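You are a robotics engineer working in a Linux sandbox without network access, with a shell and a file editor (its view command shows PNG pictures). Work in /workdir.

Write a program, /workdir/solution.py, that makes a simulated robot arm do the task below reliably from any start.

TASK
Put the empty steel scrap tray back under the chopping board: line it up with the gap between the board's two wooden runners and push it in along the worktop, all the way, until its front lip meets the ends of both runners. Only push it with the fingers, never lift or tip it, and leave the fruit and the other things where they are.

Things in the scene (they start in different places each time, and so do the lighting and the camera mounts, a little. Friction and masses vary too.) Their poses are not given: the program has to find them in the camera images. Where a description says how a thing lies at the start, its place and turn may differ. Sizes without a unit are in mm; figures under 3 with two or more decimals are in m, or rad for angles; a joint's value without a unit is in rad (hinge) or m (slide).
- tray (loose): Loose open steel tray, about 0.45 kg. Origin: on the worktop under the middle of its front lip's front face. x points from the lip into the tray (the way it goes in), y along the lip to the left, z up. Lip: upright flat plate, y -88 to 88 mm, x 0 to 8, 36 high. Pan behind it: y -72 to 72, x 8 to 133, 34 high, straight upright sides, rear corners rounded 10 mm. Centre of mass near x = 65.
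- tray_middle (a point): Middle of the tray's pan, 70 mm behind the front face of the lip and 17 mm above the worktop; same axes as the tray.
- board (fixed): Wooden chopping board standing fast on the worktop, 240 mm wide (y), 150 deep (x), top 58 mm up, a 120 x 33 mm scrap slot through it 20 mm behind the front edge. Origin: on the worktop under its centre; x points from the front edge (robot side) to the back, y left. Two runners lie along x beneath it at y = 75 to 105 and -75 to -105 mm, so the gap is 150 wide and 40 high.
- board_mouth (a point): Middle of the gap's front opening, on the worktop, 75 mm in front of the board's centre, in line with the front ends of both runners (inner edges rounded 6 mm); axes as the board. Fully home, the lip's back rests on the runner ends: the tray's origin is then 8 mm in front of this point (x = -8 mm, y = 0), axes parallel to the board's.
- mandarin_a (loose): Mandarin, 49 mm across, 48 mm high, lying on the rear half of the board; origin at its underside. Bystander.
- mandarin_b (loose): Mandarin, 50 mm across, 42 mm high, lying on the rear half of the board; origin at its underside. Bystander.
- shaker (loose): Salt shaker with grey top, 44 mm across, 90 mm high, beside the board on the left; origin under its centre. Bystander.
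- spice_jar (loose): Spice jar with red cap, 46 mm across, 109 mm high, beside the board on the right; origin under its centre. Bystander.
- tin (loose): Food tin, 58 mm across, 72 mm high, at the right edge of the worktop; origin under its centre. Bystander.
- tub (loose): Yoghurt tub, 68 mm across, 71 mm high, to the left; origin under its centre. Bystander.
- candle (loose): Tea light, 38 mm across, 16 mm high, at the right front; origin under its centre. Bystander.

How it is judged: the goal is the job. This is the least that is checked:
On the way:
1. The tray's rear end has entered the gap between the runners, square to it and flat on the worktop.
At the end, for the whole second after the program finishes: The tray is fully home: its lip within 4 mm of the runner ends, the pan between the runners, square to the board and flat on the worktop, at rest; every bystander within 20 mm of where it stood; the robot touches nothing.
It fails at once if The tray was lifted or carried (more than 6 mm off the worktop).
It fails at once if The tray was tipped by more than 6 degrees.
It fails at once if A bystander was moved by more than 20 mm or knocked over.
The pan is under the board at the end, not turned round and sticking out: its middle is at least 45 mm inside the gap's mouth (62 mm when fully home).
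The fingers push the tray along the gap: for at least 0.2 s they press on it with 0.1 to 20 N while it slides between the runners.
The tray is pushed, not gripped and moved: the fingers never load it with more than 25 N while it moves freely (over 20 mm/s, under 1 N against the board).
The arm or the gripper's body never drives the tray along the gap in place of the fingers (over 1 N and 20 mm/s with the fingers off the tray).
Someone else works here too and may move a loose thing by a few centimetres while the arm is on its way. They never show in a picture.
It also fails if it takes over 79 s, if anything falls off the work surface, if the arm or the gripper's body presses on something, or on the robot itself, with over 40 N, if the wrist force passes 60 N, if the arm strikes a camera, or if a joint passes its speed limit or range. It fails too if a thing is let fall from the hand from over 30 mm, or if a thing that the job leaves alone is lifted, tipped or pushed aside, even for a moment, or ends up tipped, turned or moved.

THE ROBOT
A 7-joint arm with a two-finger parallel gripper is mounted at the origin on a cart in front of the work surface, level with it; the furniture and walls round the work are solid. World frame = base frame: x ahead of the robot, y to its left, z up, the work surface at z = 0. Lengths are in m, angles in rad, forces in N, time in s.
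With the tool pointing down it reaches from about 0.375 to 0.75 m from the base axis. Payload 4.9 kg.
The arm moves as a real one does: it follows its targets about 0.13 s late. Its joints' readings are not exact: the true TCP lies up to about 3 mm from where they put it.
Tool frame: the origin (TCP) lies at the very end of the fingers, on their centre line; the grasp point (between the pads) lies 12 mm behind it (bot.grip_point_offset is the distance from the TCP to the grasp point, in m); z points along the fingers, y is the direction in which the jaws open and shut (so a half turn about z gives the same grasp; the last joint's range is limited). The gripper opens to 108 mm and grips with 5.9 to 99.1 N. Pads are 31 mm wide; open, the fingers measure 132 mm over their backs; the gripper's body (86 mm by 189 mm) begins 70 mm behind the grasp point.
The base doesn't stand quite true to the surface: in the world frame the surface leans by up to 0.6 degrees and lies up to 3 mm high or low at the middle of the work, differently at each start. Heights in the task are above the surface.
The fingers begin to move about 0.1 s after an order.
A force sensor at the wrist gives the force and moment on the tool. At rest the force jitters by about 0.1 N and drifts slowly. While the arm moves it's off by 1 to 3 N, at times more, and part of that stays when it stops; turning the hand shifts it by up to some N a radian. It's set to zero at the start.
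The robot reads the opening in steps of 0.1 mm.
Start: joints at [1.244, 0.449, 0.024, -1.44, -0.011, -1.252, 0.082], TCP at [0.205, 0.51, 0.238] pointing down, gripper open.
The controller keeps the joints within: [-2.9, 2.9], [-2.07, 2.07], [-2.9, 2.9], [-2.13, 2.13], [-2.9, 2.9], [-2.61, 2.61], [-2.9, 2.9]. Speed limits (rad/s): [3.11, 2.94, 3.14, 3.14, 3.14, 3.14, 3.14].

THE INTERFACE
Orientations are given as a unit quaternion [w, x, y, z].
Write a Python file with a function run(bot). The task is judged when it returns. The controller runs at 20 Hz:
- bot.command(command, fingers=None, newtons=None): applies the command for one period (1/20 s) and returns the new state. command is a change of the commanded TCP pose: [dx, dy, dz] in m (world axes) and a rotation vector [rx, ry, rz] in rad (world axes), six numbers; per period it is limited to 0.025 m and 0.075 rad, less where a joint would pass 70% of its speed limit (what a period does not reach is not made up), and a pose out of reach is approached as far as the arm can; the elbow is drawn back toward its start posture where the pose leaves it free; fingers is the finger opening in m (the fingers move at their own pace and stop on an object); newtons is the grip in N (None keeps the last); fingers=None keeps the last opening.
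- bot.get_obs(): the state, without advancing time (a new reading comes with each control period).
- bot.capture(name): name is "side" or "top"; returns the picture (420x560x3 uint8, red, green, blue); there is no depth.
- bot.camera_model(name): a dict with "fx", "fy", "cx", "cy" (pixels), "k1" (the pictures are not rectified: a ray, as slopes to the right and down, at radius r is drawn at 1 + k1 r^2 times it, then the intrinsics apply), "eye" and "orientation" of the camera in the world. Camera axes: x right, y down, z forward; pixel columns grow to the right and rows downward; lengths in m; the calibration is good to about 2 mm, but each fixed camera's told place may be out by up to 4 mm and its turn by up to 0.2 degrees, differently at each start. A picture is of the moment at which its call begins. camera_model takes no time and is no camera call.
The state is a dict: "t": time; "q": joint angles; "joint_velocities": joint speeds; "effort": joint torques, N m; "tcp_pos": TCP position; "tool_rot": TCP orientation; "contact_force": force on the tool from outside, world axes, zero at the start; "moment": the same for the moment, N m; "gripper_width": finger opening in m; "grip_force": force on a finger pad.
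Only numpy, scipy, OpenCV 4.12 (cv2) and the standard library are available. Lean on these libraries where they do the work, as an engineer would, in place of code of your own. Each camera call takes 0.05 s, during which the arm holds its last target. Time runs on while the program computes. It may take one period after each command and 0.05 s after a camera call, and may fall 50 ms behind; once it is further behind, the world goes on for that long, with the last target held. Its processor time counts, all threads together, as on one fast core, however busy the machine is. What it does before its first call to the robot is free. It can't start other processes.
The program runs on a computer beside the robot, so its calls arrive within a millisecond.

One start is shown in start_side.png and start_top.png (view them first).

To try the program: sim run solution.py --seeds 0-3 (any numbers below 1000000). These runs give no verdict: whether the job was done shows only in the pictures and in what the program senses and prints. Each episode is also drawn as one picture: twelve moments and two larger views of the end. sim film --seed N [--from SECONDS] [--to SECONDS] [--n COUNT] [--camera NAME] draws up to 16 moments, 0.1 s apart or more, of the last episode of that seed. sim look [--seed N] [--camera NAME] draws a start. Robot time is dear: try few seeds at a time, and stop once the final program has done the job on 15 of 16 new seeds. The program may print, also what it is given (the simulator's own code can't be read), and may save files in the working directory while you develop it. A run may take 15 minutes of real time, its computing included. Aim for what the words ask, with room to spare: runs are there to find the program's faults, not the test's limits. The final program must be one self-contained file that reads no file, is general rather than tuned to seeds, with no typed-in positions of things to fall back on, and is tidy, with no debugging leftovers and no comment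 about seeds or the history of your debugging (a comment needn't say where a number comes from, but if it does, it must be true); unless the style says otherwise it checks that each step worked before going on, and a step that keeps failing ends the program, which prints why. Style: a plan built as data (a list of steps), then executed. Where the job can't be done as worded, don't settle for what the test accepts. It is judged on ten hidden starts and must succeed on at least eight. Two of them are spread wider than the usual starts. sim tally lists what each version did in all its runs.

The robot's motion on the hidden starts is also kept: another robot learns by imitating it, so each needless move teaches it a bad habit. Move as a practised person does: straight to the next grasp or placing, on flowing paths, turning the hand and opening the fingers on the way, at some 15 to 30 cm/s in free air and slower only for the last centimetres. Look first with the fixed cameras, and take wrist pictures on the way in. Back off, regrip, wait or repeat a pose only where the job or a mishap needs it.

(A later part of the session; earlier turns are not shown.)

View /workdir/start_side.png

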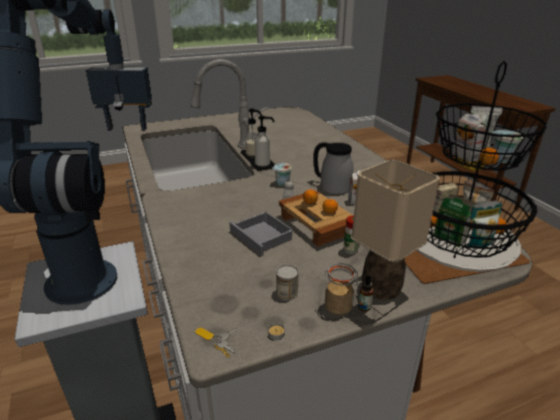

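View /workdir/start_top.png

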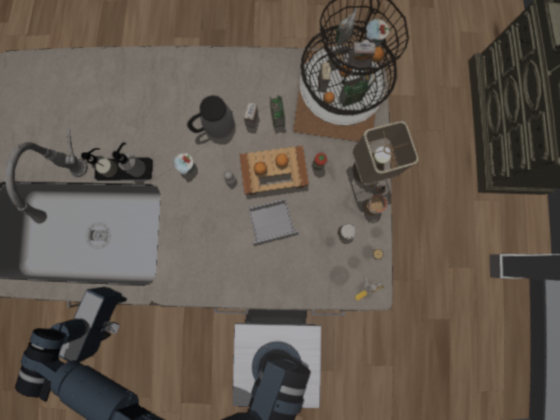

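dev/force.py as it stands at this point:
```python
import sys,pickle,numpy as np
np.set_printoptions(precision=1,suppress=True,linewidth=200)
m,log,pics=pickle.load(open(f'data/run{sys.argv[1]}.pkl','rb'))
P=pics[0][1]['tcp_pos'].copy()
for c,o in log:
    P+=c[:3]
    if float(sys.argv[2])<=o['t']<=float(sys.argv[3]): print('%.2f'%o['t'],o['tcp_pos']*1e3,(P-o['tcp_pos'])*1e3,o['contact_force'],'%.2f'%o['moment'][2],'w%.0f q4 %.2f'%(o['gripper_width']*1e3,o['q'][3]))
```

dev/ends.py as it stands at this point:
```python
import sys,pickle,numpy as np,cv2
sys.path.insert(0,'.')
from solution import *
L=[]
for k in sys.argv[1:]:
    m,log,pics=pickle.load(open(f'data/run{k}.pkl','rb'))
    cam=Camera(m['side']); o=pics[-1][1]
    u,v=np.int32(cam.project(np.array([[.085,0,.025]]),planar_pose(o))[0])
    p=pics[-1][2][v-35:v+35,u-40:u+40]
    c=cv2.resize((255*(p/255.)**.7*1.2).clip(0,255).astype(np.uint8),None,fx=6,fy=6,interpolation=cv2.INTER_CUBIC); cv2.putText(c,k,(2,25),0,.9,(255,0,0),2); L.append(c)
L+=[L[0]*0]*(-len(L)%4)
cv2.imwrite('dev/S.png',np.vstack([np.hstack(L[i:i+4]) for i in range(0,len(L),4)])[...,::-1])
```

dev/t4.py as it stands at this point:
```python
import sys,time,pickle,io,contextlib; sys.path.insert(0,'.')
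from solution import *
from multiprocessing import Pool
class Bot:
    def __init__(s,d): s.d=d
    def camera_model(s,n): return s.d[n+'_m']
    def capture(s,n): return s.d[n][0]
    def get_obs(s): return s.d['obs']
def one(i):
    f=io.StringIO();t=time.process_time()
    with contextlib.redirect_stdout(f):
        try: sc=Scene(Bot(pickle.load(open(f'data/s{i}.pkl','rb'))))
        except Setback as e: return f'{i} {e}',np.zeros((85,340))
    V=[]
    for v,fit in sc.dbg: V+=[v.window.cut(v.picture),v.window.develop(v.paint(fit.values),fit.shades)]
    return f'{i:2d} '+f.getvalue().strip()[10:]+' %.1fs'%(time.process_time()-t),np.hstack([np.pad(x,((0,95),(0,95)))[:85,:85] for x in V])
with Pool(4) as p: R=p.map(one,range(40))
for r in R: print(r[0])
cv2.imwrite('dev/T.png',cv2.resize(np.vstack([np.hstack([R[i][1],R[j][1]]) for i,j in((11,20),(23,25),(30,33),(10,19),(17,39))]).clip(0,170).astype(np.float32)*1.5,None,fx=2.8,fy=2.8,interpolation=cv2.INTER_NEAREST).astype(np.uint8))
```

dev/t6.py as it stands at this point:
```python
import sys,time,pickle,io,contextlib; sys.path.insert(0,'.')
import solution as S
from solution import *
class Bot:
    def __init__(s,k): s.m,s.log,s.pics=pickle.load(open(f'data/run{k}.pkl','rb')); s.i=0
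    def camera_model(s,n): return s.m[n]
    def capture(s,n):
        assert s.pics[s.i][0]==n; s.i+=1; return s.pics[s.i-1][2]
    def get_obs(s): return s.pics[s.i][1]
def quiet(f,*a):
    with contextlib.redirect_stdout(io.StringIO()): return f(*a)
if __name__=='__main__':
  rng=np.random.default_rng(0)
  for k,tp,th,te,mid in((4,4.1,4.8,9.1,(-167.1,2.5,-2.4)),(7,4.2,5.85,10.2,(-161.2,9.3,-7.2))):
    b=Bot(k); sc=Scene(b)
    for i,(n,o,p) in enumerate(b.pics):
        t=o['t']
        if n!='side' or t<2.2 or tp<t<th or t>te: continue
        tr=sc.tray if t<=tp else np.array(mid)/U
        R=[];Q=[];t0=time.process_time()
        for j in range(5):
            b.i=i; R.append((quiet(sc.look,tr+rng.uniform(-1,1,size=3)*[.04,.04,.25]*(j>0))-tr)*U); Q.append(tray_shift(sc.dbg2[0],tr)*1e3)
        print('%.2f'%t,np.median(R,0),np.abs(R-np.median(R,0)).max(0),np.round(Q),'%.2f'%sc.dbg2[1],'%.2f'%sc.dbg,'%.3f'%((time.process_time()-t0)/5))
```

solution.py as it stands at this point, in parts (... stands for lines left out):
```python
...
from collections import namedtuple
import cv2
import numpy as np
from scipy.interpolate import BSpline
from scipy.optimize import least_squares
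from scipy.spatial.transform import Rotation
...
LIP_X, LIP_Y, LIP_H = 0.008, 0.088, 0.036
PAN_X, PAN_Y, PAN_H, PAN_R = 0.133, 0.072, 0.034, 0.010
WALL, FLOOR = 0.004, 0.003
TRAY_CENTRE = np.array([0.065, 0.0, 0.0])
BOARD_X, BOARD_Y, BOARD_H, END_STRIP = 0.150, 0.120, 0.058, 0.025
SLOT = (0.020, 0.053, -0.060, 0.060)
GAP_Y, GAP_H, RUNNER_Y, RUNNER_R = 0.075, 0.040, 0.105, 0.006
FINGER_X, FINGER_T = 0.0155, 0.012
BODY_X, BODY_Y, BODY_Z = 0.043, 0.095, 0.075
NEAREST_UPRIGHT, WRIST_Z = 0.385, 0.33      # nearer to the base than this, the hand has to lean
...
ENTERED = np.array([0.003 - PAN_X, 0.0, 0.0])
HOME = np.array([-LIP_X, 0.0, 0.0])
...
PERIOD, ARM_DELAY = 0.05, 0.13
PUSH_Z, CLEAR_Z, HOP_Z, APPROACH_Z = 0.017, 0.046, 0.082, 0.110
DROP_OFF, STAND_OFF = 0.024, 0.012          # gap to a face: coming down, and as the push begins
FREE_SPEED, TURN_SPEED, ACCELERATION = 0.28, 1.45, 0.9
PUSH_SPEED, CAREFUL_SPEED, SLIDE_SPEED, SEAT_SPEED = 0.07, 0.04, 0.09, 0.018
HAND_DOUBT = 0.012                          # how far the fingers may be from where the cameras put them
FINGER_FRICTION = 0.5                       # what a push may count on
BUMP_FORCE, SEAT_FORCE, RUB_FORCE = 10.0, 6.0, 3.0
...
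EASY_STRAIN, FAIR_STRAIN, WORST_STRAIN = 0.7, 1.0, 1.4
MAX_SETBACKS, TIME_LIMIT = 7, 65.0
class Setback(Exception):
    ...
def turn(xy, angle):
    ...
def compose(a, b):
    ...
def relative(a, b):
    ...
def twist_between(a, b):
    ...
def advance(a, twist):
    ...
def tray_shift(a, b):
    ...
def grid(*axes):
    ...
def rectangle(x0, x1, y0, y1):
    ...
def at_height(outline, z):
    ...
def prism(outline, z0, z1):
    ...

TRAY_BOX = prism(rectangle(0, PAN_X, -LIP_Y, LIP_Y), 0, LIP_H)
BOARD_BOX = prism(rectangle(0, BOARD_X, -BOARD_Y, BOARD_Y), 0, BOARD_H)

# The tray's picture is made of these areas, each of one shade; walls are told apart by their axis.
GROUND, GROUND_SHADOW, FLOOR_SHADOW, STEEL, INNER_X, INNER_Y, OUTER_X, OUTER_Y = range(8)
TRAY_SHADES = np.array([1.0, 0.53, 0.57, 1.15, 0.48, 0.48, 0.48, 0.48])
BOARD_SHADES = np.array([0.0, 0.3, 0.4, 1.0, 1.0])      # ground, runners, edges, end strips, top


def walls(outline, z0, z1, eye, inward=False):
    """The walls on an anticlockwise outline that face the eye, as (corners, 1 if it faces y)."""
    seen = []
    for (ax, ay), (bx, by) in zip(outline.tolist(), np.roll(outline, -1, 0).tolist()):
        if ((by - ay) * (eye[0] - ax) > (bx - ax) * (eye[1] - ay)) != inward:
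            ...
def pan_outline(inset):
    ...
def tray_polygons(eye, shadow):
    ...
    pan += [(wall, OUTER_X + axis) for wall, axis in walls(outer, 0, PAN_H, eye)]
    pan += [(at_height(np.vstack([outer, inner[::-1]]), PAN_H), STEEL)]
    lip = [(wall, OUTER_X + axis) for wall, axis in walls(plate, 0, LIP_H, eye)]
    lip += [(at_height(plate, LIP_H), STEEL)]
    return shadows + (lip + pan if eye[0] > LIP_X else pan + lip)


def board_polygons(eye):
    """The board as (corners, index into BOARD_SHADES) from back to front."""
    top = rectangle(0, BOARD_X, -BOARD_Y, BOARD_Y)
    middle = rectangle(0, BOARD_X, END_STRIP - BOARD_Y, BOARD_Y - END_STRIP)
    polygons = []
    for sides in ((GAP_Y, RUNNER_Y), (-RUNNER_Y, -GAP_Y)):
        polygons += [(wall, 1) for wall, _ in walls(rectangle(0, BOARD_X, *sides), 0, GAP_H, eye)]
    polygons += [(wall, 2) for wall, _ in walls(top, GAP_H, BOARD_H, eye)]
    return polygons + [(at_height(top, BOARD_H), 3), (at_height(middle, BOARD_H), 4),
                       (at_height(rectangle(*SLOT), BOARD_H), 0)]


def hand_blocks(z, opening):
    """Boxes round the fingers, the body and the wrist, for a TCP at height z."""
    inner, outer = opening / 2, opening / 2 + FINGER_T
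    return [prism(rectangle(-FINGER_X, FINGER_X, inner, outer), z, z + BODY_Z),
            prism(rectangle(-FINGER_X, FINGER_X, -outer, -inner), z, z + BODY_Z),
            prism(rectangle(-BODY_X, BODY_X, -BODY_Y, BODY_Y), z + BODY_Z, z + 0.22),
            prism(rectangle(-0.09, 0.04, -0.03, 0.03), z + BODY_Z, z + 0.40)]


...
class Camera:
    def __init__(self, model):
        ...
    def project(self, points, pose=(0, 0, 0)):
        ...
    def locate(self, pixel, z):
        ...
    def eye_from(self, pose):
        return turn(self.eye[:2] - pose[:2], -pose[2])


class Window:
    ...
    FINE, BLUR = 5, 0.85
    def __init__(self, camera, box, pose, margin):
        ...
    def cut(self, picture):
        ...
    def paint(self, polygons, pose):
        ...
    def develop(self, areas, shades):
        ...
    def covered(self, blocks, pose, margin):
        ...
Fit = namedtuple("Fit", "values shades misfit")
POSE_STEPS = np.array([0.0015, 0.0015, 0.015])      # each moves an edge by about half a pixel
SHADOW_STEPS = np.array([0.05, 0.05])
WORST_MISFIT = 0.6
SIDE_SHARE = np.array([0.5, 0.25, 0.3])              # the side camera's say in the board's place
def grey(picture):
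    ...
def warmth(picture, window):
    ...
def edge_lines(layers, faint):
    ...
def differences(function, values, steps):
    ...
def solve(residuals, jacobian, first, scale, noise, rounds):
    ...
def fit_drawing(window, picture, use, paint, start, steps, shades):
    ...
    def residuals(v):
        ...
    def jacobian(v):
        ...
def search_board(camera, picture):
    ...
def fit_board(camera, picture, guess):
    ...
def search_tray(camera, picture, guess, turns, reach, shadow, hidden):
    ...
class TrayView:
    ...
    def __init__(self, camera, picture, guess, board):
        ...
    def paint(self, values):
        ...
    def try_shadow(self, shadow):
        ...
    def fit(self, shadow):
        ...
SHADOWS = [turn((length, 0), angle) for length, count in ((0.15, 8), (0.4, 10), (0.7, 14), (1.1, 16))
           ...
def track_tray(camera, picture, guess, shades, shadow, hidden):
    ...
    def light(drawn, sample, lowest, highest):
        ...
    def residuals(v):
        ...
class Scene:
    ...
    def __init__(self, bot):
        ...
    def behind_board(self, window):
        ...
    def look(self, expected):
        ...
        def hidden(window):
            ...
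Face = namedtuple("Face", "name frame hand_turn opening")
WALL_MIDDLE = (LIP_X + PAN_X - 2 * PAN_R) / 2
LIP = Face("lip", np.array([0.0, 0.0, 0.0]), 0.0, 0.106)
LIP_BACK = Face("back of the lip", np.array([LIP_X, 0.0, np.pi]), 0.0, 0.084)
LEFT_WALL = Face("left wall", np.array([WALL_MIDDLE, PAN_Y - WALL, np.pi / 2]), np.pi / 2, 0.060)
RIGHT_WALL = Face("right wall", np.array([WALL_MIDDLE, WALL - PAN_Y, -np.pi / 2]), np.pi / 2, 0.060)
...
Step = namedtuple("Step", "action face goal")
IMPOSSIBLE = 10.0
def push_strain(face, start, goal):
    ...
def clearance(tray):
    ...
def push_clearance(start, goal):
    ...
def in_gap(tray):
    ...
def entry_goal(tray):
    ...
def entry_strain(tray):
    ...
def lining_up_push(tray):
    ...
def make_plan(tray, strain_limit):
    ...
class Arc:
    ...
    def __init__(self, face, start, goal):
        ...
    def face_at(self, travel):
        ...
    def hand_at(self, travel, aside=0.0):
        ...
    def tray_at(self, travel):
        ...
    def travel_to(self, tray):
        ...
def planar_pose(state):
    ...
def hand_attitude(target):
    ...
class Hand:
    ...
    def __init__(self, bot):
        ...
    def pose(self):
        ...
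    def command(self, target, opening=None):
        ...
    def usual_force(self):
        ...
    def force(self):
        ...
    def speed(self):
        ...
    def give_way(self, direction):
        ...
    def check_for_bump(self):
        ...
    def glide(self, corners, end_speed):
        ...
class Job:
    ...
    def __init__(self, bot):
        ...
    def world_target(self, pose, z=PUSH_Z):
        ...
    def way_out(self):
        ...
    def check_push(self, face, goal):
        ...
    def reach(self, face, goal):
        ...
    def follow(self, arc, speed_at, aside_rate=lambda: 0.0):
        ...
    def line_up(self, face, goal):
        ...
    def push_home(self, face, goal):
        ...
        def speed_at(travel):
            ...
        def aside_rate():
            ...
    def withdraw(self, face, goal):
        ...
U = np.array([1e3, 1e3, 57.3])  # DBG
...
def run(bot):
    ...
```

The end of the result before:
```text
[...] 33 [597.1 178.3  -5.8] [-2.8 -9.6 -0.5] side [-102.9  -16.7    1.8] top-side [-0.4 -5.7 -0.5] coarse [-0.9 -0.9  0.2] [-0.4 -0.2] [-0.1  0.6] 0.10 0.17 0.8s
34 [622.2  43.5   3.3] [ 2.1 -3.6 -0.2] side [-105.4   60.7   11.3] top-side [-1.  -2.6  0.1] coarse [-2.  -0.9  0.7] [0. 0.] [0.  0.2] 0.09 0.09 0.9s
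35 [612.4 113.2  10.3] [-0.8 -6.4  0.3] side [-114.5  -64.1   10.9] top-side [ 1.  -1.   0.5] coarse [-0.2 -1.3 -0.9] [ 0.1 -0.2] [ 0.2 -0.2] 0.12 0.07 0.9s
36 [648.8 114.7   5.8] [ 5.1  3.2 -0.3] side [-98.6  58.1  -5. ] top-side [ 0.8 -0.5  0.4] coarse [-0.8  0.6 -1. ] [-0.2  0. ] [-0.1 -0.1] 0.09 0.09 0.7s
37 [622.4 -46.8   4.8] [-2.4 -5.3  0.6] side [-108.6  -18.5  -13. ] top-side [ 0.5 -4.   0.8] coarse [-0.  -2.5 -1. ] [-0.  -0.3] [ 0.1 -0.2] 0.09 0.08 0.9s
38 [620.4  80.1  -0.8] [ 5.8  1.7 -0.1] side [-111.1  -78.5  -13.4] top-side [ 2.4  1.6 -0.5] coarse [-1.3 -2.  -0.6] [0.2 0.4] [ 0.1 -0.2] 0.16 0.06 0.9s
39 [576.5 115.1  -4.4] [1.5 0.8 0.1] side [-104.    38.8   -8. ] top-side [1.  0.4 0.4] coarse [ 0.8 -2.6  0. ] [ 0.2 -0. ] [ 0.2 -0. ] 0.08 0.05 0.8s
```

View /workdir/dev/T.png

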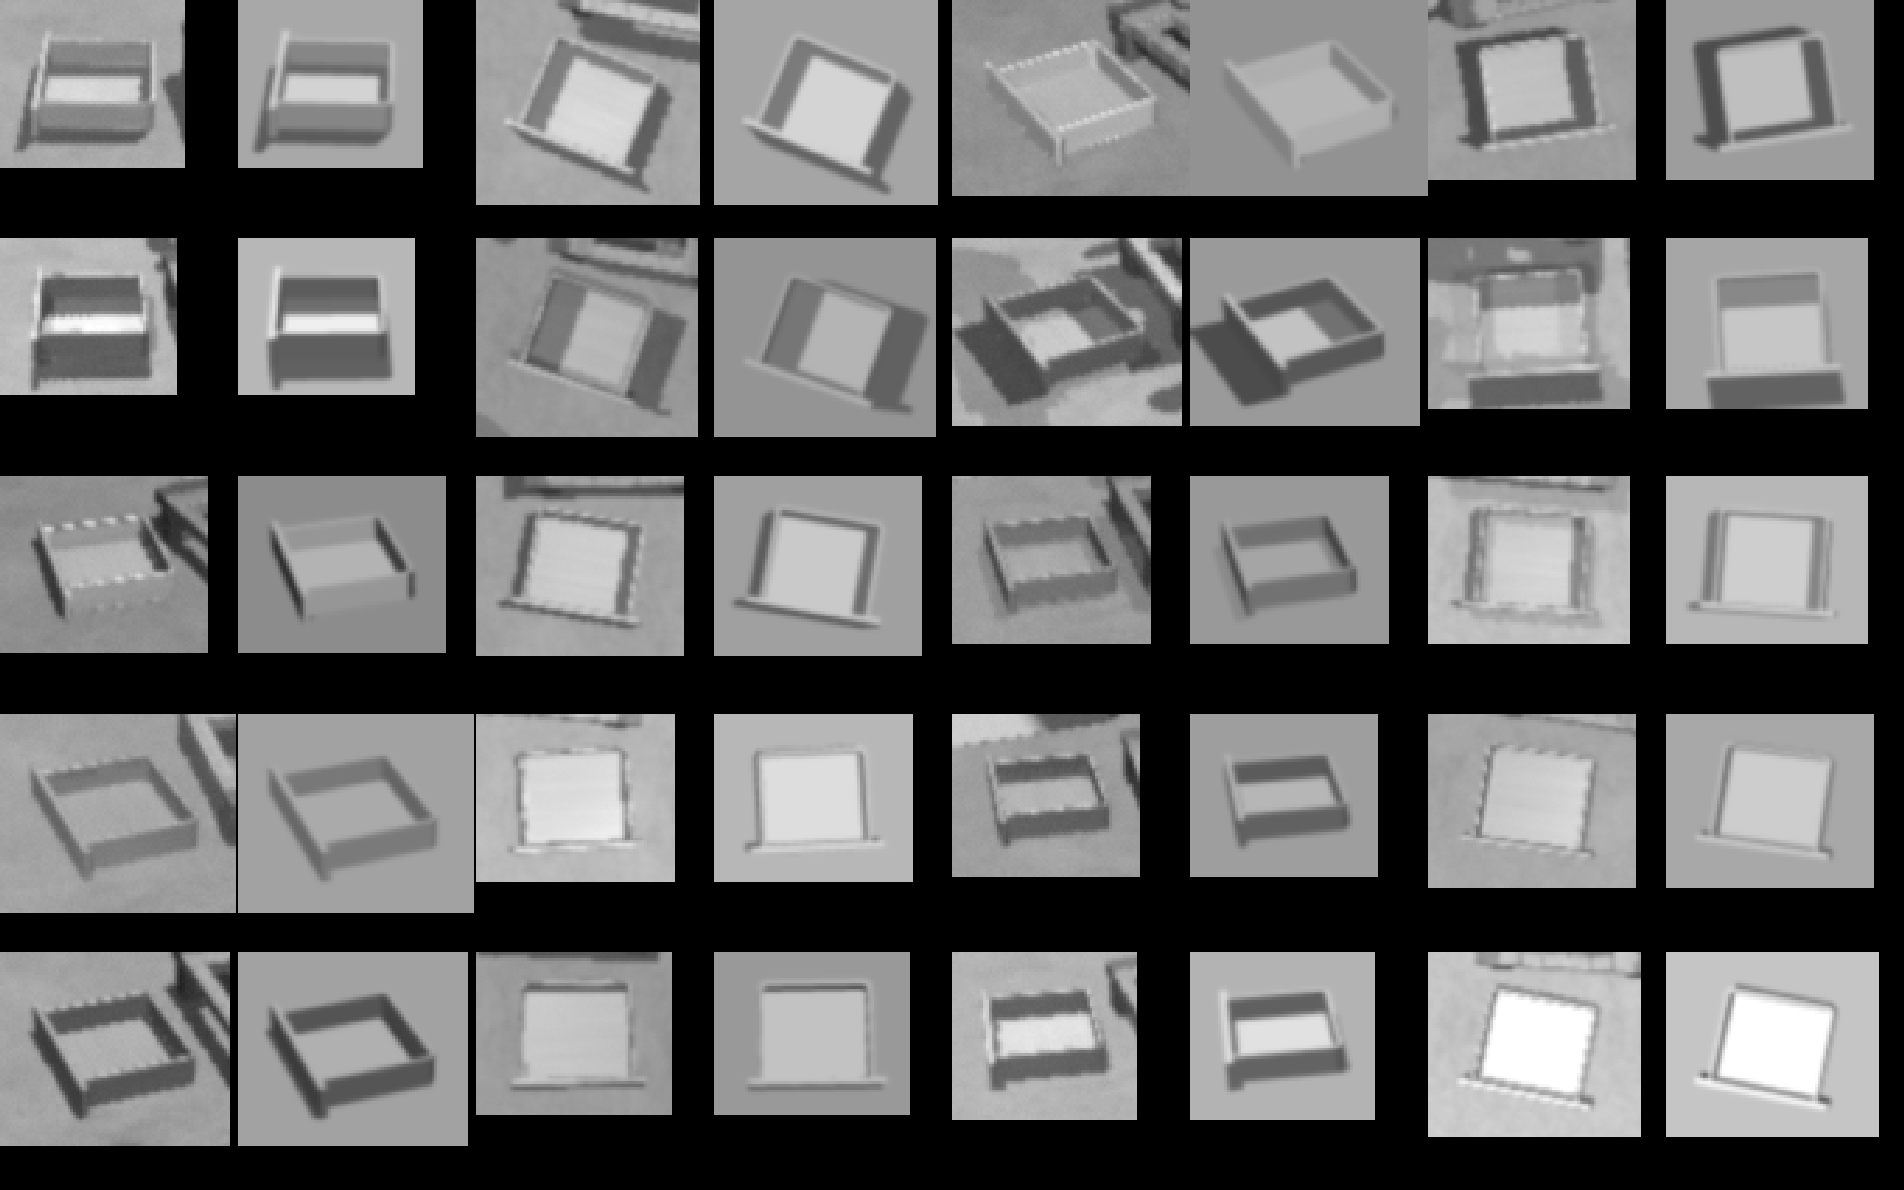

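```bash
cd /workdir; python3 dev/force.py rub1 4.0 4.7; echo; python3 dev/force.py jam1 4.1 4.7; echo; python3 dev/force.py short1 2.5 4.2; for k in 0 1 2 3 5 6 7 8 9 10; do python3 - $k <<'E'
import sys,pickle,numpy as np
np.set_printoptions(precision=1,suppress=True,linewidth=200)
m,log,pics=pickle.load(open(f'data/run{sys.argv[1]}.pkl','rb'))
t0=pics[-4][1]['t']+.2; t1=pics[-3][1]['t']-1.0
F=np.array([np.r_[o['contact_force'][:2],o['moment'][2]*10] for c,o in log if t0<o['t']<t1]); b=np.median([np.r_[o['contact_force'][:2],o['moment'][2]*10] for c,o in log if t0-1<o['t']<t0],0)
print(sys.argv[1],(F-b).min(0),(F-b).max(0),np.median(F-b,0))
E
done; python3 dev/ends.py short1 rub1 jam1
```

View /workdir/dev/S.png

```text
4.00 [458.3 138.7  17.3] [ 6.9  1.1 -0.3] [-4.3 -0.3  0.6] -0.03 w106 q4 -1.84
4.05 [461.5 139.1  17.2] [ 5.9  1.  -0.3] [-3.9  0.1  1. ] -0.02 w106 q4 -1.84
4.10 [464.3 139.6  17.2] [ 5.2  0.9 -0.2] [-4.2 -0.4  0.6] -0.02 w106 q4 -1.83
4.15 [466.6 139.9  17.2] [ 4.8  0.9 -0.2] [-3.6 -0.9  1.1] -0.03 w106 q4 -1.82
4.20 [468.7 140.3  17.2] [ 4.7  0.9 -0.2] [-3.9 -0.9 -0.3] -0.03 w106 q4 -1.82
4.25 [470.7 140.7  17.2] [ 4.7  0.8 -0.3] [-3.7 -1.2 -0.9] -0.03 w106 q4 -1.81
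4.30 [472.6 141.   17.2] [ 4.7  0.8 -0.3] [-3.5 -0.4 -0.6] -0.02 w106 q4 -1.81
4.35 [474.6 141.5  17.3] [ 4.7  0.8 -0.3] [-3.7 -0.5 -0.1] -0.02 w106 q4 -1.80
4.40 [476.7 141.9  17.4] [ 4.6  0.7 -0.4] [-4.  -0.4  0.1] -0.02 w106 q4 -1.80
4.45 [477.1 142.1  17.3] [ 6.1  0.9 -0.3] [-11.9  -0.6   8.5] -0.29 w106 q4 -1.79
4.50 [477.2 142.   17.2] [-1.4 -0.   1.5] [-17.8   0.   15.1] -0.31 w106 q4 -1.79
4.55 [477.2 142.   17.1] [-3.5 -0.4  2.3] [-9.7  0.1  6.4] -0.25 w106 q4 -1.79

4.10 [465.7 133.2  17.2] [ 5.3 -0.1 -0.2] [-4.2 -0.3  0.5] -0.01 w106 q4 -1.83
4.15 [468.1 133.1  17.2] [ 5.  -0.  -0.2] [-3.6 -0.7  1. ] -0.01 w106 q4 -1.82
4.20 [470.2 133.1  17.2] [ 4.9 -0.  -0.2] [-3.9 -0.8 -0.5] -0.02 w106 q4 -1.82
4.25 [472.3 133.1  17.2] [ 4.9 -0.1 -0.3] [-3.8 -1.  -0.9] -0.02 w106 q4 -1.81
4.30 [474.4 133.   17.2] [ 4.9  0.1 -0.3] [-3.6 -0.3 -0.6] -0.01 w106 q4 -1.81
4.35 [476.4 133.1  17.3] [ 4.8  0.4 -0.4] [-3.7 -0.5 -0.1] -0.02 w106 q4 -1.80
4.40 [477.2 133.1  17.3] [ 6.   0.7 -0.3] [-10.7   0.3   6.7] -0.30 w106 q4 -1.80
4.45 [477.2 133.1  17.2] [ 8.   1.1 -0.2] [-19.3   0.2  15. ] -0.43 w106 q4 -1.79
4.50 [477.2 133.   17.1] [-1.5  0.   1.4] [-23.7   0.5  21. ] -0.56 w106 q4 -1.79
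4.55 [477.2 133.   17. ] [-3.5 -0.3  2.3] [-13.1   0.5  10.4] -0.44 w106 q4 -1.79
4.60 [477.1 132.8  17.3] [-1.3  0.2  1.2] [-2.5 -0.4 -0.2] -0.01 w106 q4 -1.80
4.65 [476.4 132.6  18.1] [-2.7  0.1  1.1] [-3.  -1.1  0.5] -0.01 w106 q4 -1.81

2.50 [401.5 150.6  89.1] [  8.  -15.9 -16.9] [-2.   1.   1.2] -0.01 w106 q4 -1.81
2.55 [405.5 143.8  83.1] [  5.4 -11.7 -17.8] [-2.6  0.2 -0.2] -0.00 w106 q4 -1.81
2.60 [408.8 137.1  76.5] [  2.4  -5.2 -20.6] [-2.9 -0.7  1.2] 0.01 w106 q4 -1.82
2.70 [411.2 130.5  62.4] [  0.2   1.4 -14. ] [-2.6 -2.   0.3] -0.00 w106 q4 -1.83
2.75 [411.3 130.3  56.9] [  0.6   1.7 -14.6] [-3.1 -1.   1.4] 0.01 w106 q4 -1.84
2.80 [411.9 131.1  51.4] [  0.6   1.  -14.2] [-3.  -0.5  1.5] -0.01 w106 q4 -1.84
2.85 [412.3 131.9  45.8] [  0.7   0.2 -12.6] [-2.3 -0.2  0.4] -0.01 w106 q4 -1.85
2.90 [412.5 132.5  40.4] [  1.4  -0.2 -11.1] [-3.4  0.2  0. ] -0.01 w106 q4 -1.85
2.95 [412.8 132.7  35.6] [  2.2  -0.3 -10.2] [-3.9 -0.4  0.1] -0.02 w106 q4 -1.85
3.05 [414.1 132.7  28. ] [ 2.4 -0.1 -6.3] [-3.1 -0.9 -0.7] -0.01 w106 q4 -1.86
3.10 [414.9 132.7  25.7] [ 4.   0.2 -7.1] [-3.5 -0.4  0.4] -0.01 w106 q4 -1.86
3.15 [416.7 132.9  23.2] [ 5.7  0.5 -6.2] [-2.9 -0.2  0.8] -0.01 w106 q4 -1.86
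3.20 [419.  133.1  20.7] [ 4.   0.3 -3.7] [-2.1 -0.1 -0.8] -0.02 w106 q4 -1.86
3.25 [420.9 133.4  18.8] [ 4.   0.3 -1.8] [-2.4  0.3 -0.9] -0.01 w106 q4 -1.87
3.30 [422.3 133.7  17.7] [ 4.6  0.3 -0.8] [-3.5 -0.4 -0.4] -0.01 w106 q4 -1.87
3.35 [424.  133.9  17.2] [ 4.8  0.4 -0.2] [-3.8 -1.  -0. ] -0.01 w106 q4 -1.87
3.40 [426.  134.1  16.9] [4.9 0.5 0. ] [-2.9 -0.6  0.4] -0.01 w106 q4 -1.87
3.45 [428.  134.3  16.9] [4.8 0.6 0. ] [-3.3  0.1  0.5] -0.01 w106 q4 -1.87
3.50 [430.1 134.6  17.1] [ 4.7  0.7 -0.1] [-3.4 -0.1 -0.2] -0.02 w106 q4 -1.87
3.55 [432.1 134.9  17.2] [ 4.7  1.  -0.2] [-3.2  0.  -0.3] -0.01 w106 q4 -1.87
3.60 [434.2 135.2  17.3] [ 5.   1.4 -0.3] [-3.1 -0.4 -0.8] -0.01 w106 q4 -1.87
3.65 [436.1 135.7  17.3] [ 5.7  1.7 -0.3] [-4.4 -0.9 -1.3] -0.05 w106 q4 -1.87
3.70 [438.3 136.3  17.3] [ 6.4  2.1 -0.3] [-4.1 -1.1 -1.2] -0.03 w106 q4 -1.87
3.75 [441.  137.2  17.2] [ 6.7  2.1 -0.3] [-2.7 -0.4 -0.7] -0.03 w106 q4 -1.88
3.80 [443.7 138.1  17.2] [ 6.8  2.1 -0.3] [-3.1 -0.7 -0.5] -0.03 w106 q4 -1.88
3.85 [446.3 139.   17.3] [ 7.1  2.2 -0.3] [-3.6 -0.2 -0.9] -0.04 w106 q4 -1.88
3.90 [448.6 139.7  17.5] [ 7.7  2.4 -0.6] [-5.2 -0.7 -0.8] -0.04 w106 q4 -1.87
3.95 [451.9 140.9  17.9] [ 7.3  2.3 -0.9] [-4.9 -1.  -2. ] -0.04 w106 q4 -1.87
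4.00 [455.5 142.   18.1] [ 6.6  2.1 -1.1] [-3.9 -0.3 -0.8] -0.04 w106 q4 -1.86
4.05 [458.7 143.1  18. ] [ 6.3  2.  -1.1] [-3.9  0.1  0.9] -0.03 w106 q4 -1.85
4.10 [461.5 144.   17.8] [ 6.3  2.1 -0.9] [-4.4 -0.6  0.7] -0.03 w106 q4 -1.84
4.15 [464.3 144.8  17.6] [ 6.4  2.3 -0.7] [-3.8 -1.1  1.2] -0.04 w106 q4 -1.84
4.20 [467.  145.8  17.4] [ 6.5  2.3 -0.5] [-4.2 -1.2  0.9] -0.04 w106 q4 -1.83
0 [-2.2 -1.8 -0.3] [0.3 0.3 0.9] [-1.1 -0.7 -0.1]
1 [-5.3 -0.6 -0.8] [0.  2.4 2.2] [-0.9  0.1 -0. ]
2 [-2.  -0.6 -0.1] [0.5 1.8 0.2] [-1.   0.1  0. ]
3 [-2.2 -1.3 -0.6] [0.9 0.7 0.1] [-0.9 -0.3 -0. ]
5 [-1.8 -0.4 -0.1] [0.9 1.2 0.7] [-0.7  0.3  0.1]
6 [-1.8 -1.3 -0.2] [0.5 0.3 0.3] [-0.9 -0.5  0.1]
7 [-2.3 -1.1 -0.4] [0.5 0.7 0.2] [-0.8 -0.1  0. ]
8 [-1.8 -0.7 -0.2] [0.4 1.4 0.4] [-0.6  0.5 -0. ]
9 [-2.8 -0.6 -0.1] [-0.1  1.5  1.2] [-1.1  0.3  0.1]
10 [-3.4 -0.6 -0.2] [1.6 1.7 0.1] [-0.4  0.2 -0. ]
```

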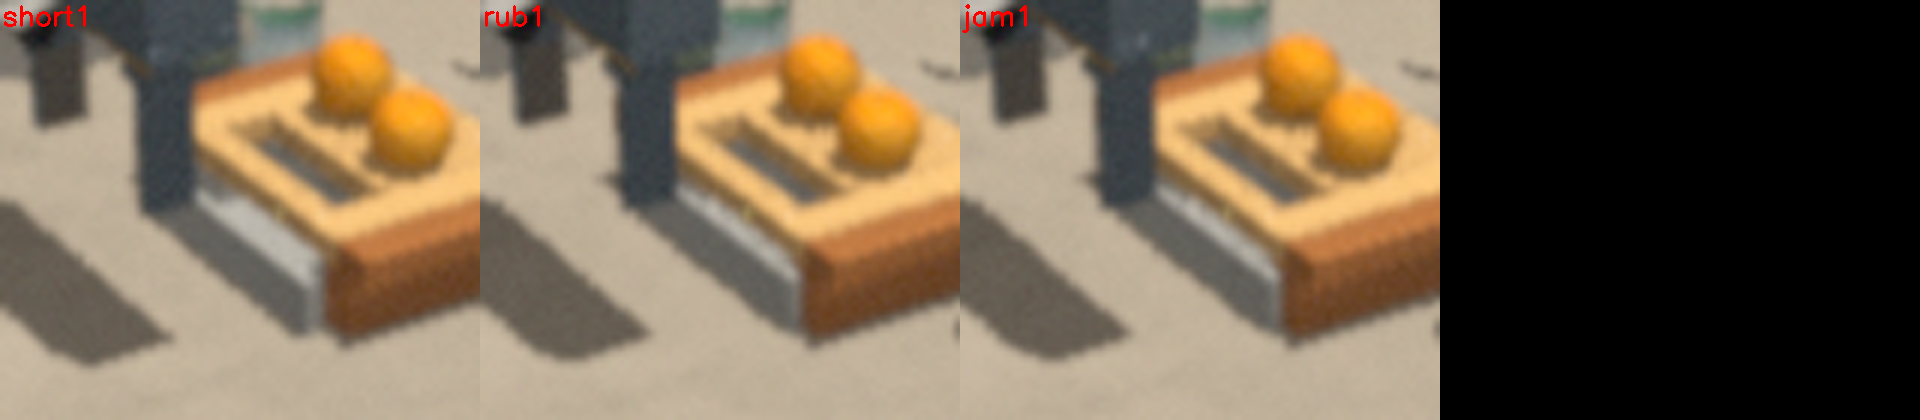

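```bash
cd /workdir; python3 - <<'E'
s=open('solution.py').read()
a=s.index('def board_polygons'); b=s.index('def hand_blocks')
s=s[:a]+'''def board_polygons(eye):
    """The board as (corners, area) from back to front."""
    top, slot = rectangle(0, BOARD_X, -BOARD_Y, BOARD_Y), rectangle(*SLOT)
    middle = rectangle(0, BOARD_X, END_STRIP - BOARD_Y, BOARD_Y - END_STRIP)
    parallax = (eye[:2] - slot.mean(0)) * (BOARD_H - GAP_H) / (eye[2] - GAP_H)
    seen_through = np.clip(slot + parallax, slot.min(0), slot.max(0))
    polygons = []
    for sides in ((GAP_Y, RUNNER_Y), (-RUNNER_Y, -GAP_Y)):
        runner = rectangle(0, BOARD_X, *sides)
        polygons += [(wall, RUNNER_X_FACE + axis) for wall, axis in walls(runner, 0, GAP_H, eye)]
    polygons += [(wall, EDGE_X + axis) for wall, axis in walls(top, GAP_H, BOARD_H, eye)]
    return polygons + [(at_height(outline, BOARD_H), area) for outline, area in
                       ((top, STRIP), (middle, WOOD), (slot, SLOT_WALL), (seen_through, GROUND))]


'''+s[b:]
s=s.replace('''BOARD_SHADES = np.array([0.0, 0.3, 0.4, 1.0, 1.0])      # ground, runners, edges, end strips, top
''','''RUNNER_X_FACE, RUNNER_Y_FACE, EDGE_X, EDGE_Y, STRIP, WOOD, SLOT_WALL = range(1, 8)
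BOARD_SHADES = np.array([0.0, 0.3, 0.3, 0.4, 0.4, 1.0, 1.0, 0.3])
''')
s=s.replace("return turn(self.eye[:2] - pose[:2], -pose[2])","return np.append(turn(self.eye[:2] - pose[:2], -pose[2]), self.eye[2])")
open('solution.py','w').write(s)
s=open('dev/t4.py').read()
s+='''
import re
g=lambda k:np.array([re.search(k+r' \\[(.*?)\\]',r[0])[1].split() for r in R],float)
d=g('top-side'); print('top-side',d.mean(0).round(2),d.std(0).round(2),abs(d).max(0))
'''
open('dev/t4.py','w').write(s)
E
OPENBLAS_NUM_THREADS=1 python3 dev/t4.py | cut -c1-110
cat > dev/t10.py <<'E'
import sys; sys.path.insert(0,'dev')
from t6 import *
for k in [0,1,2,3,5,6,7,8,9,10,'rub1','jam1','short1']:
    b=Bot(k); sc=quiet(Scene,b); n,st,p=b.pics[-3]
    hand = planar_pose(st) + sc.board_side - sc.board
    blocks = hand_blocks(st["tcp_pos"][2], st["gripper_width"])
    hid=lambda w:w.covered(blocks,hand,3)|sc.behind_board(w)
    g=compose(sc.board_side,HOME)
    f=search_tray(sc.side,p,g,[0],(4,1),sc.shadow,hid)
    F=[track_tray(sc.side,grey(p),compose(g,(dx,0,0)),sc.shades,sc.shadow,hid) for dx in(0,-.005,-.01)]
    print(k,relative(g,f)*U,[(str(relative(g,x.values)*U),'%.2f'%x.misfit) for x in F])
E
OPENBLAS_NUM_THREADS=1 python3 dev/t10.py
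```

```text
 0 [697.9  38.   -4.3] [-4.5  1.1  0.3] side [-104.7  -11.6   10.8] top-side [ 0.6 -2.   0.7] coarse [-0.5  0.
 1 [618.9 172.8  10.4] [  5.5 -14.1   0.2] side [-108.1   -9.1   -3.4] top-side [ 1.  -2.2  1. ] coarse [ 1.1 
 2 [644.1 -32.6  -9.4] [-1.1  6.6  0.2] side [-105.1   19.9  -12.7] top-side [ 0.5  2.8 -0.1] coarse [0.6 0.2 
 3 [652.5  10.6   2. ] [-1.6 -7.2  0. ] side [-112.5  -20.5   -9.7] top-side [-0.2 -3.4 -0.3] coarse [-0.6  0.
 4 [685.3  30.6  -9.8] [ 4.4 -0.8  0.4] side [-104.3  -28.5   -9.6] top-side [ 2.2 -0.6 -0. ] coarse [-0.   1.
 5 [689.3  93.   -5.1] [2.6 5.8 0.3] side [-116.9  -34.1  -13. ] top-side [4.2 1.6 0.3] coarse [-0.4 -0.4 -1. 
 6 [636.  127.8  -2.9] [5.3 7.1 0.1] side [-97.1  17.3  -5.3] top-side [ 0.3 -1.2  0.4] coarse [-2.6 -2.2 -0.7
 7 [662.4 -23.1   8.7] [-3.3  2.7 -0.4] side [-106.4   62.5    7. ] top-side [ 1.5 -0.8 -0.3] coarse [-2.  -0.
 8 [659.8  23.4   5. ] [ 1.5 -9.4  0.1] side [-93.6 -59.2  -0.2] top-side [ 1.  -7.3  0.3] coarse [-1.9 -3.   
 9 [663.5  46.    6.4] [-10.8  -3.4   0.3] side [-100.2   83.8   11.5] top-side [-0.8  0.1  0.5] coarse [ 0.3 
10 [614.3  18.4  -8.2] [ 0.   6.3 -0. ] side [-105.4  -46.1    9.8] top-side [-0.  -1.3 -0. ] coarse [ 0.2 -2.
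11 [610.5   6.2 -10.6] [7.8 4.  0.4] side [-113.4   55.5  -10.7] top-side [ 1.6  1.3 -0.3] coarse [ 0.  -1.   
12 [559.  209.9  -7.3] [-7.  -3.   0.6] side [-108.   -53.   -11.1] top-side [ 0.3  0.1 -0. ] coarse [ 0.   1.
13 [688.2   8.5  -5.4] [-3.9 -3.8  0.7] side [-114.2   61.7  -15.3] top-side [-1.8 -6.4  0.6] coarse [-0.2 -3.
14 [615.8 -50.8   8.7] [-0.6 -9.7  0.3] side [-102.5   17.2    5.9] top-side [ 0.  -2.1 -0.2] coarse [-1.1 -2.
15 [637.7 -18.9  -1.8] [ -3.8 -10.7  -0.3] side [-95.4 -68.8  -4.3] top-side [-0.2 -2.3 -0.1] coarse [1.5 1.2 
16 [678.6  43.9  -3.4] [3.1 3.4 0.1] side [-104.6  -63.9   10.1] top-side [ 1.9 -3.3  0.1] coarse [ 0.5 -0.3 -
17 [609.2 -24.9  -3.2] [-0.4 -7.2  0. ] side [-110.7  -15.4    3.3] top-side [ 1.7 -1.4 -0.6] coarse [-1.7  2.
18 [646.8 142.8  -9.7] [ 2.5 10.  -0. ] side [-97.6   9.4   2.7] top-side [ 2.5  5.2 -0.5] coarse [-1.3  0.5 -
19 [583.2 197.5 -10.1] [-1.3 -1.4 -0. ] side [-108.6   35.2    1.6] top-side [-0.1  2.6 -0.6] coarse [ 1.1 -0.
20 [618.4  -8.5  11.4] [ 1.7 -3.6  1.1] side [-104.5   33.3   -4.9] top-side [ 0.1 -5.   1.7] coarse [1.9 2.6 
21 [572.4   3.8  -9.4] [-9.4 -8.8 -0.1] side [-102.7   66.5  -11.2] top-side [-0.9 -2.  -0.1] coarse [ 0.2  0.
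22 [615.3 108.8 -10.9] [-2.2 -1.1  0.1] side [-97.3  52.4  14. ] top-side [-0.  -0.2 -0.6] coarse [-0.8  0.   
23 [606.4 101.2  -9. ] [-2.5  7.5  0.6] side [-102.6   47.4   -8.9] top-side [-1.2  0.8  0.5] coarse [ 1.  -3.
24 [662.4  41.4   0. ] [  1.  -15.    0.1] side [-105.1   -3.   -11.8] top-side [2.2 1.9 0.1] coarse [-1.3 -1.
25 [616.5  90.4  -2.9] [ 5.8  6.5 -0.1] side [-115.1  -37.7    7.7] top-side [ 1.7 -3.4 -0.4] coarse [-1.2 -2.
26 [589.1 126.2   3.9] [-0.8 -9.7  0.8] side [-96.9  -8.1  -4.6] top-side [0.3 2.6 0.9] coarse [ 0.1 -0.2  0.6
27 [569.2 152.5  -4. ] [ 1.8  8.2 -0.4] side [-98.8  35.5  -8.6] top-side [1.7 1.5 0. ] coarse [-3.1 -3.2  0.6
28 [602.7 -33.7  10.9] [-0.9 -3.1  0. ] side [-104.    21.4   10.2] top-side [ 1.5 -1.6  0.1] coarse [-0.8  0.
29 [620.5  67.6  -5.1] [ 4.6 -0.1 -0.1] side [-112.5  -78.6   -3.3] top-side [ 2.3 -2.  -0.3] coarse [-1.3  0.
30 [659.2  35.9   2.5] [ 5.5 -1.6  0.5] side [-102.    48.5  -11.2] top-side [ 2.3 -2.5 -0.2] coarse [-1.   0.
31 [630.3 -26.9  -0.7] [-10.5  -6.9  -0.1] side [-102.4  -85.4   -9. ] top-side [-0.5 -0.3 -0.2] coarse [ 0.1 
32 [567.7 175.2  -4.1] [ 1.  -0.3 -0.1] side [-102.1   81.5    4.9] top-side [-0.3  1.3  0.2] coarse [ 1.   2.
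33 [596.7 178.5  -5.8] [-3.8 -8.8 -0.3] side [-101.9  -17.3    1.4] top-side [-1.1 -4.8 -0.2] coarse [ 1.4 -1.
34 [622.2  43.7   3.4] [ 1.6 -2.9 -0.2] side [-104.5   60.1   11.5] top-side [ 0.5 -2.6 -0.2] coarse [ 0.1 -1.
35 [612.2 113.4  10.2] [-1.4 -5.6 -0. ] side [-113.8  -66.    11.4] top-side [ 1.  -0.4  0.3] coarse [-0.5  0.
36 [648.8 115.    5.6] [ 4.6  3.7 -0.2] side [-98.6  57.   -4.9] top-side [-1.3  0.5  0.5] coarse [-1.   1.7 -
37 [622.7 -47.1   4.8] [-2.2 -6.6  0.6] side [-109.2  -16.9  -12.8] top-side [ 1.  -5.6  0.4] coarse [ 0.5 -4.
38 [620.5  79.5  -0.8] [ 5.5 -0.7  0. ] side [-110.6  -74.3  -13.6] top-side [ 2.5 -0.8 -0. ] coarse [ 0.1 -0.
39 [576.5 115.5  -4.5] [1.3 1.7 0. ] side [-103.6   37.5   -7.8] top-side [0.1 1.4 0.2] coarse [ 0.3 -1.2 -0.2
top-side [ 0.7 -1.   0.1] [1.3 2.6 0.5] [4.2 7.3 1.7]
0 [-28.7 -24.4   0. ] [('[ 1.3 -1.6 -0.5]', '0.06'), ('[ 1.3 -2.3 -1. ]', '0.09'), ('[1.3 0.9 0.7]', '0.21')]
1 [ -4.3 -31.3   0. ] [('[-1.2  3.9  0.1]', '0.16'), ('[-1.1  4.5  0.2]', '0.13'), ('[-1.3  4.   0.2]', '0.10')]
2 [-20.7 -24.7   0. ] [('[0.7 0.  0.1]', '0.05'), ('[1.5 6.7 0.2]', '0.14'), ('[ 0.7  0.4 -0.4]', '0.25')]
3 [-26.7 -23.2   0. ] [('[ 6.7 12.6 -2.6]', '0.55'), ('[-3.5  1.8  6. ]', '0.67'), ('[-3.6  3.9  5.5]', '0.65')]
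5 [-21.8 -29.4   0. ] [('[ 1.3  0.  -0.8]', '0.42'), ('[ 1.2  0.7 -0.3]', '0.43'), ('[ 3.3  4.8 -2.5]', '0.53')]
6 [ -3.  -35.8   0. ] [('[-1.2 -2.3  0.1]', '0.14'), ('[-1.1 -4.1 -0.1]', '0.13'), ('[-1.  -1.9 -0.1]', '0.12')]
7 [ -1.3 -34.7   0. ] [('[1.7 0.2 0. ]', '0.27'), ('[1.8 1.3 0.3]', '0.30'), ('[2.8 0.7 0.2]', '0.33')]
8 [-27.  -19.9   0. ] [('[ 5.7 -0.9 -2.1]', '0.47'), ('[-6.6  0.4  2.2]', '0.84'), ('[-6.4  3.1  2.3]', '0.65')]
9 [ -2.5 -35.1   0. ] [('[-1.2 -2.1 -1. ]', '0.26'), ('[-1.1 -9.4 -1. ]', '0.19'), ('[-1.2  2.1 -0.2]', '0.19')]
10 [-17.4 -26.9   0. ] [('[0.7 1.1 0. ]', '0.12'), ('[0.2 1.4 0.3]', '0.23'), ('[-9.7  1.1 -0. ]', '0.72')]
rub1 [ -4.3 -31.3   0. ] [('[-1.3  3.9  0. ]', '0.15'), ('[-1.2  4.5  0.3]', '0.13'), ('[-1.4  2.9  0.2]', '0.10')]
jam1 [ -4.3 -31.3   0. ] [('[-1.2  2.9  0.1]', '0.16'), ('[-1.2  2.5  0.1]', '0.13'), ('[-1.1  3.2  0.3]', '0.10')]
short1 [-11.6   7.8   0. ] [('[10.7 -4.1 -4.2]', '0.89'), ('[-12.2   6.6   0.2]', '0.15'), ('[-11.7   5.6  -0.2]', '0.12')]
```

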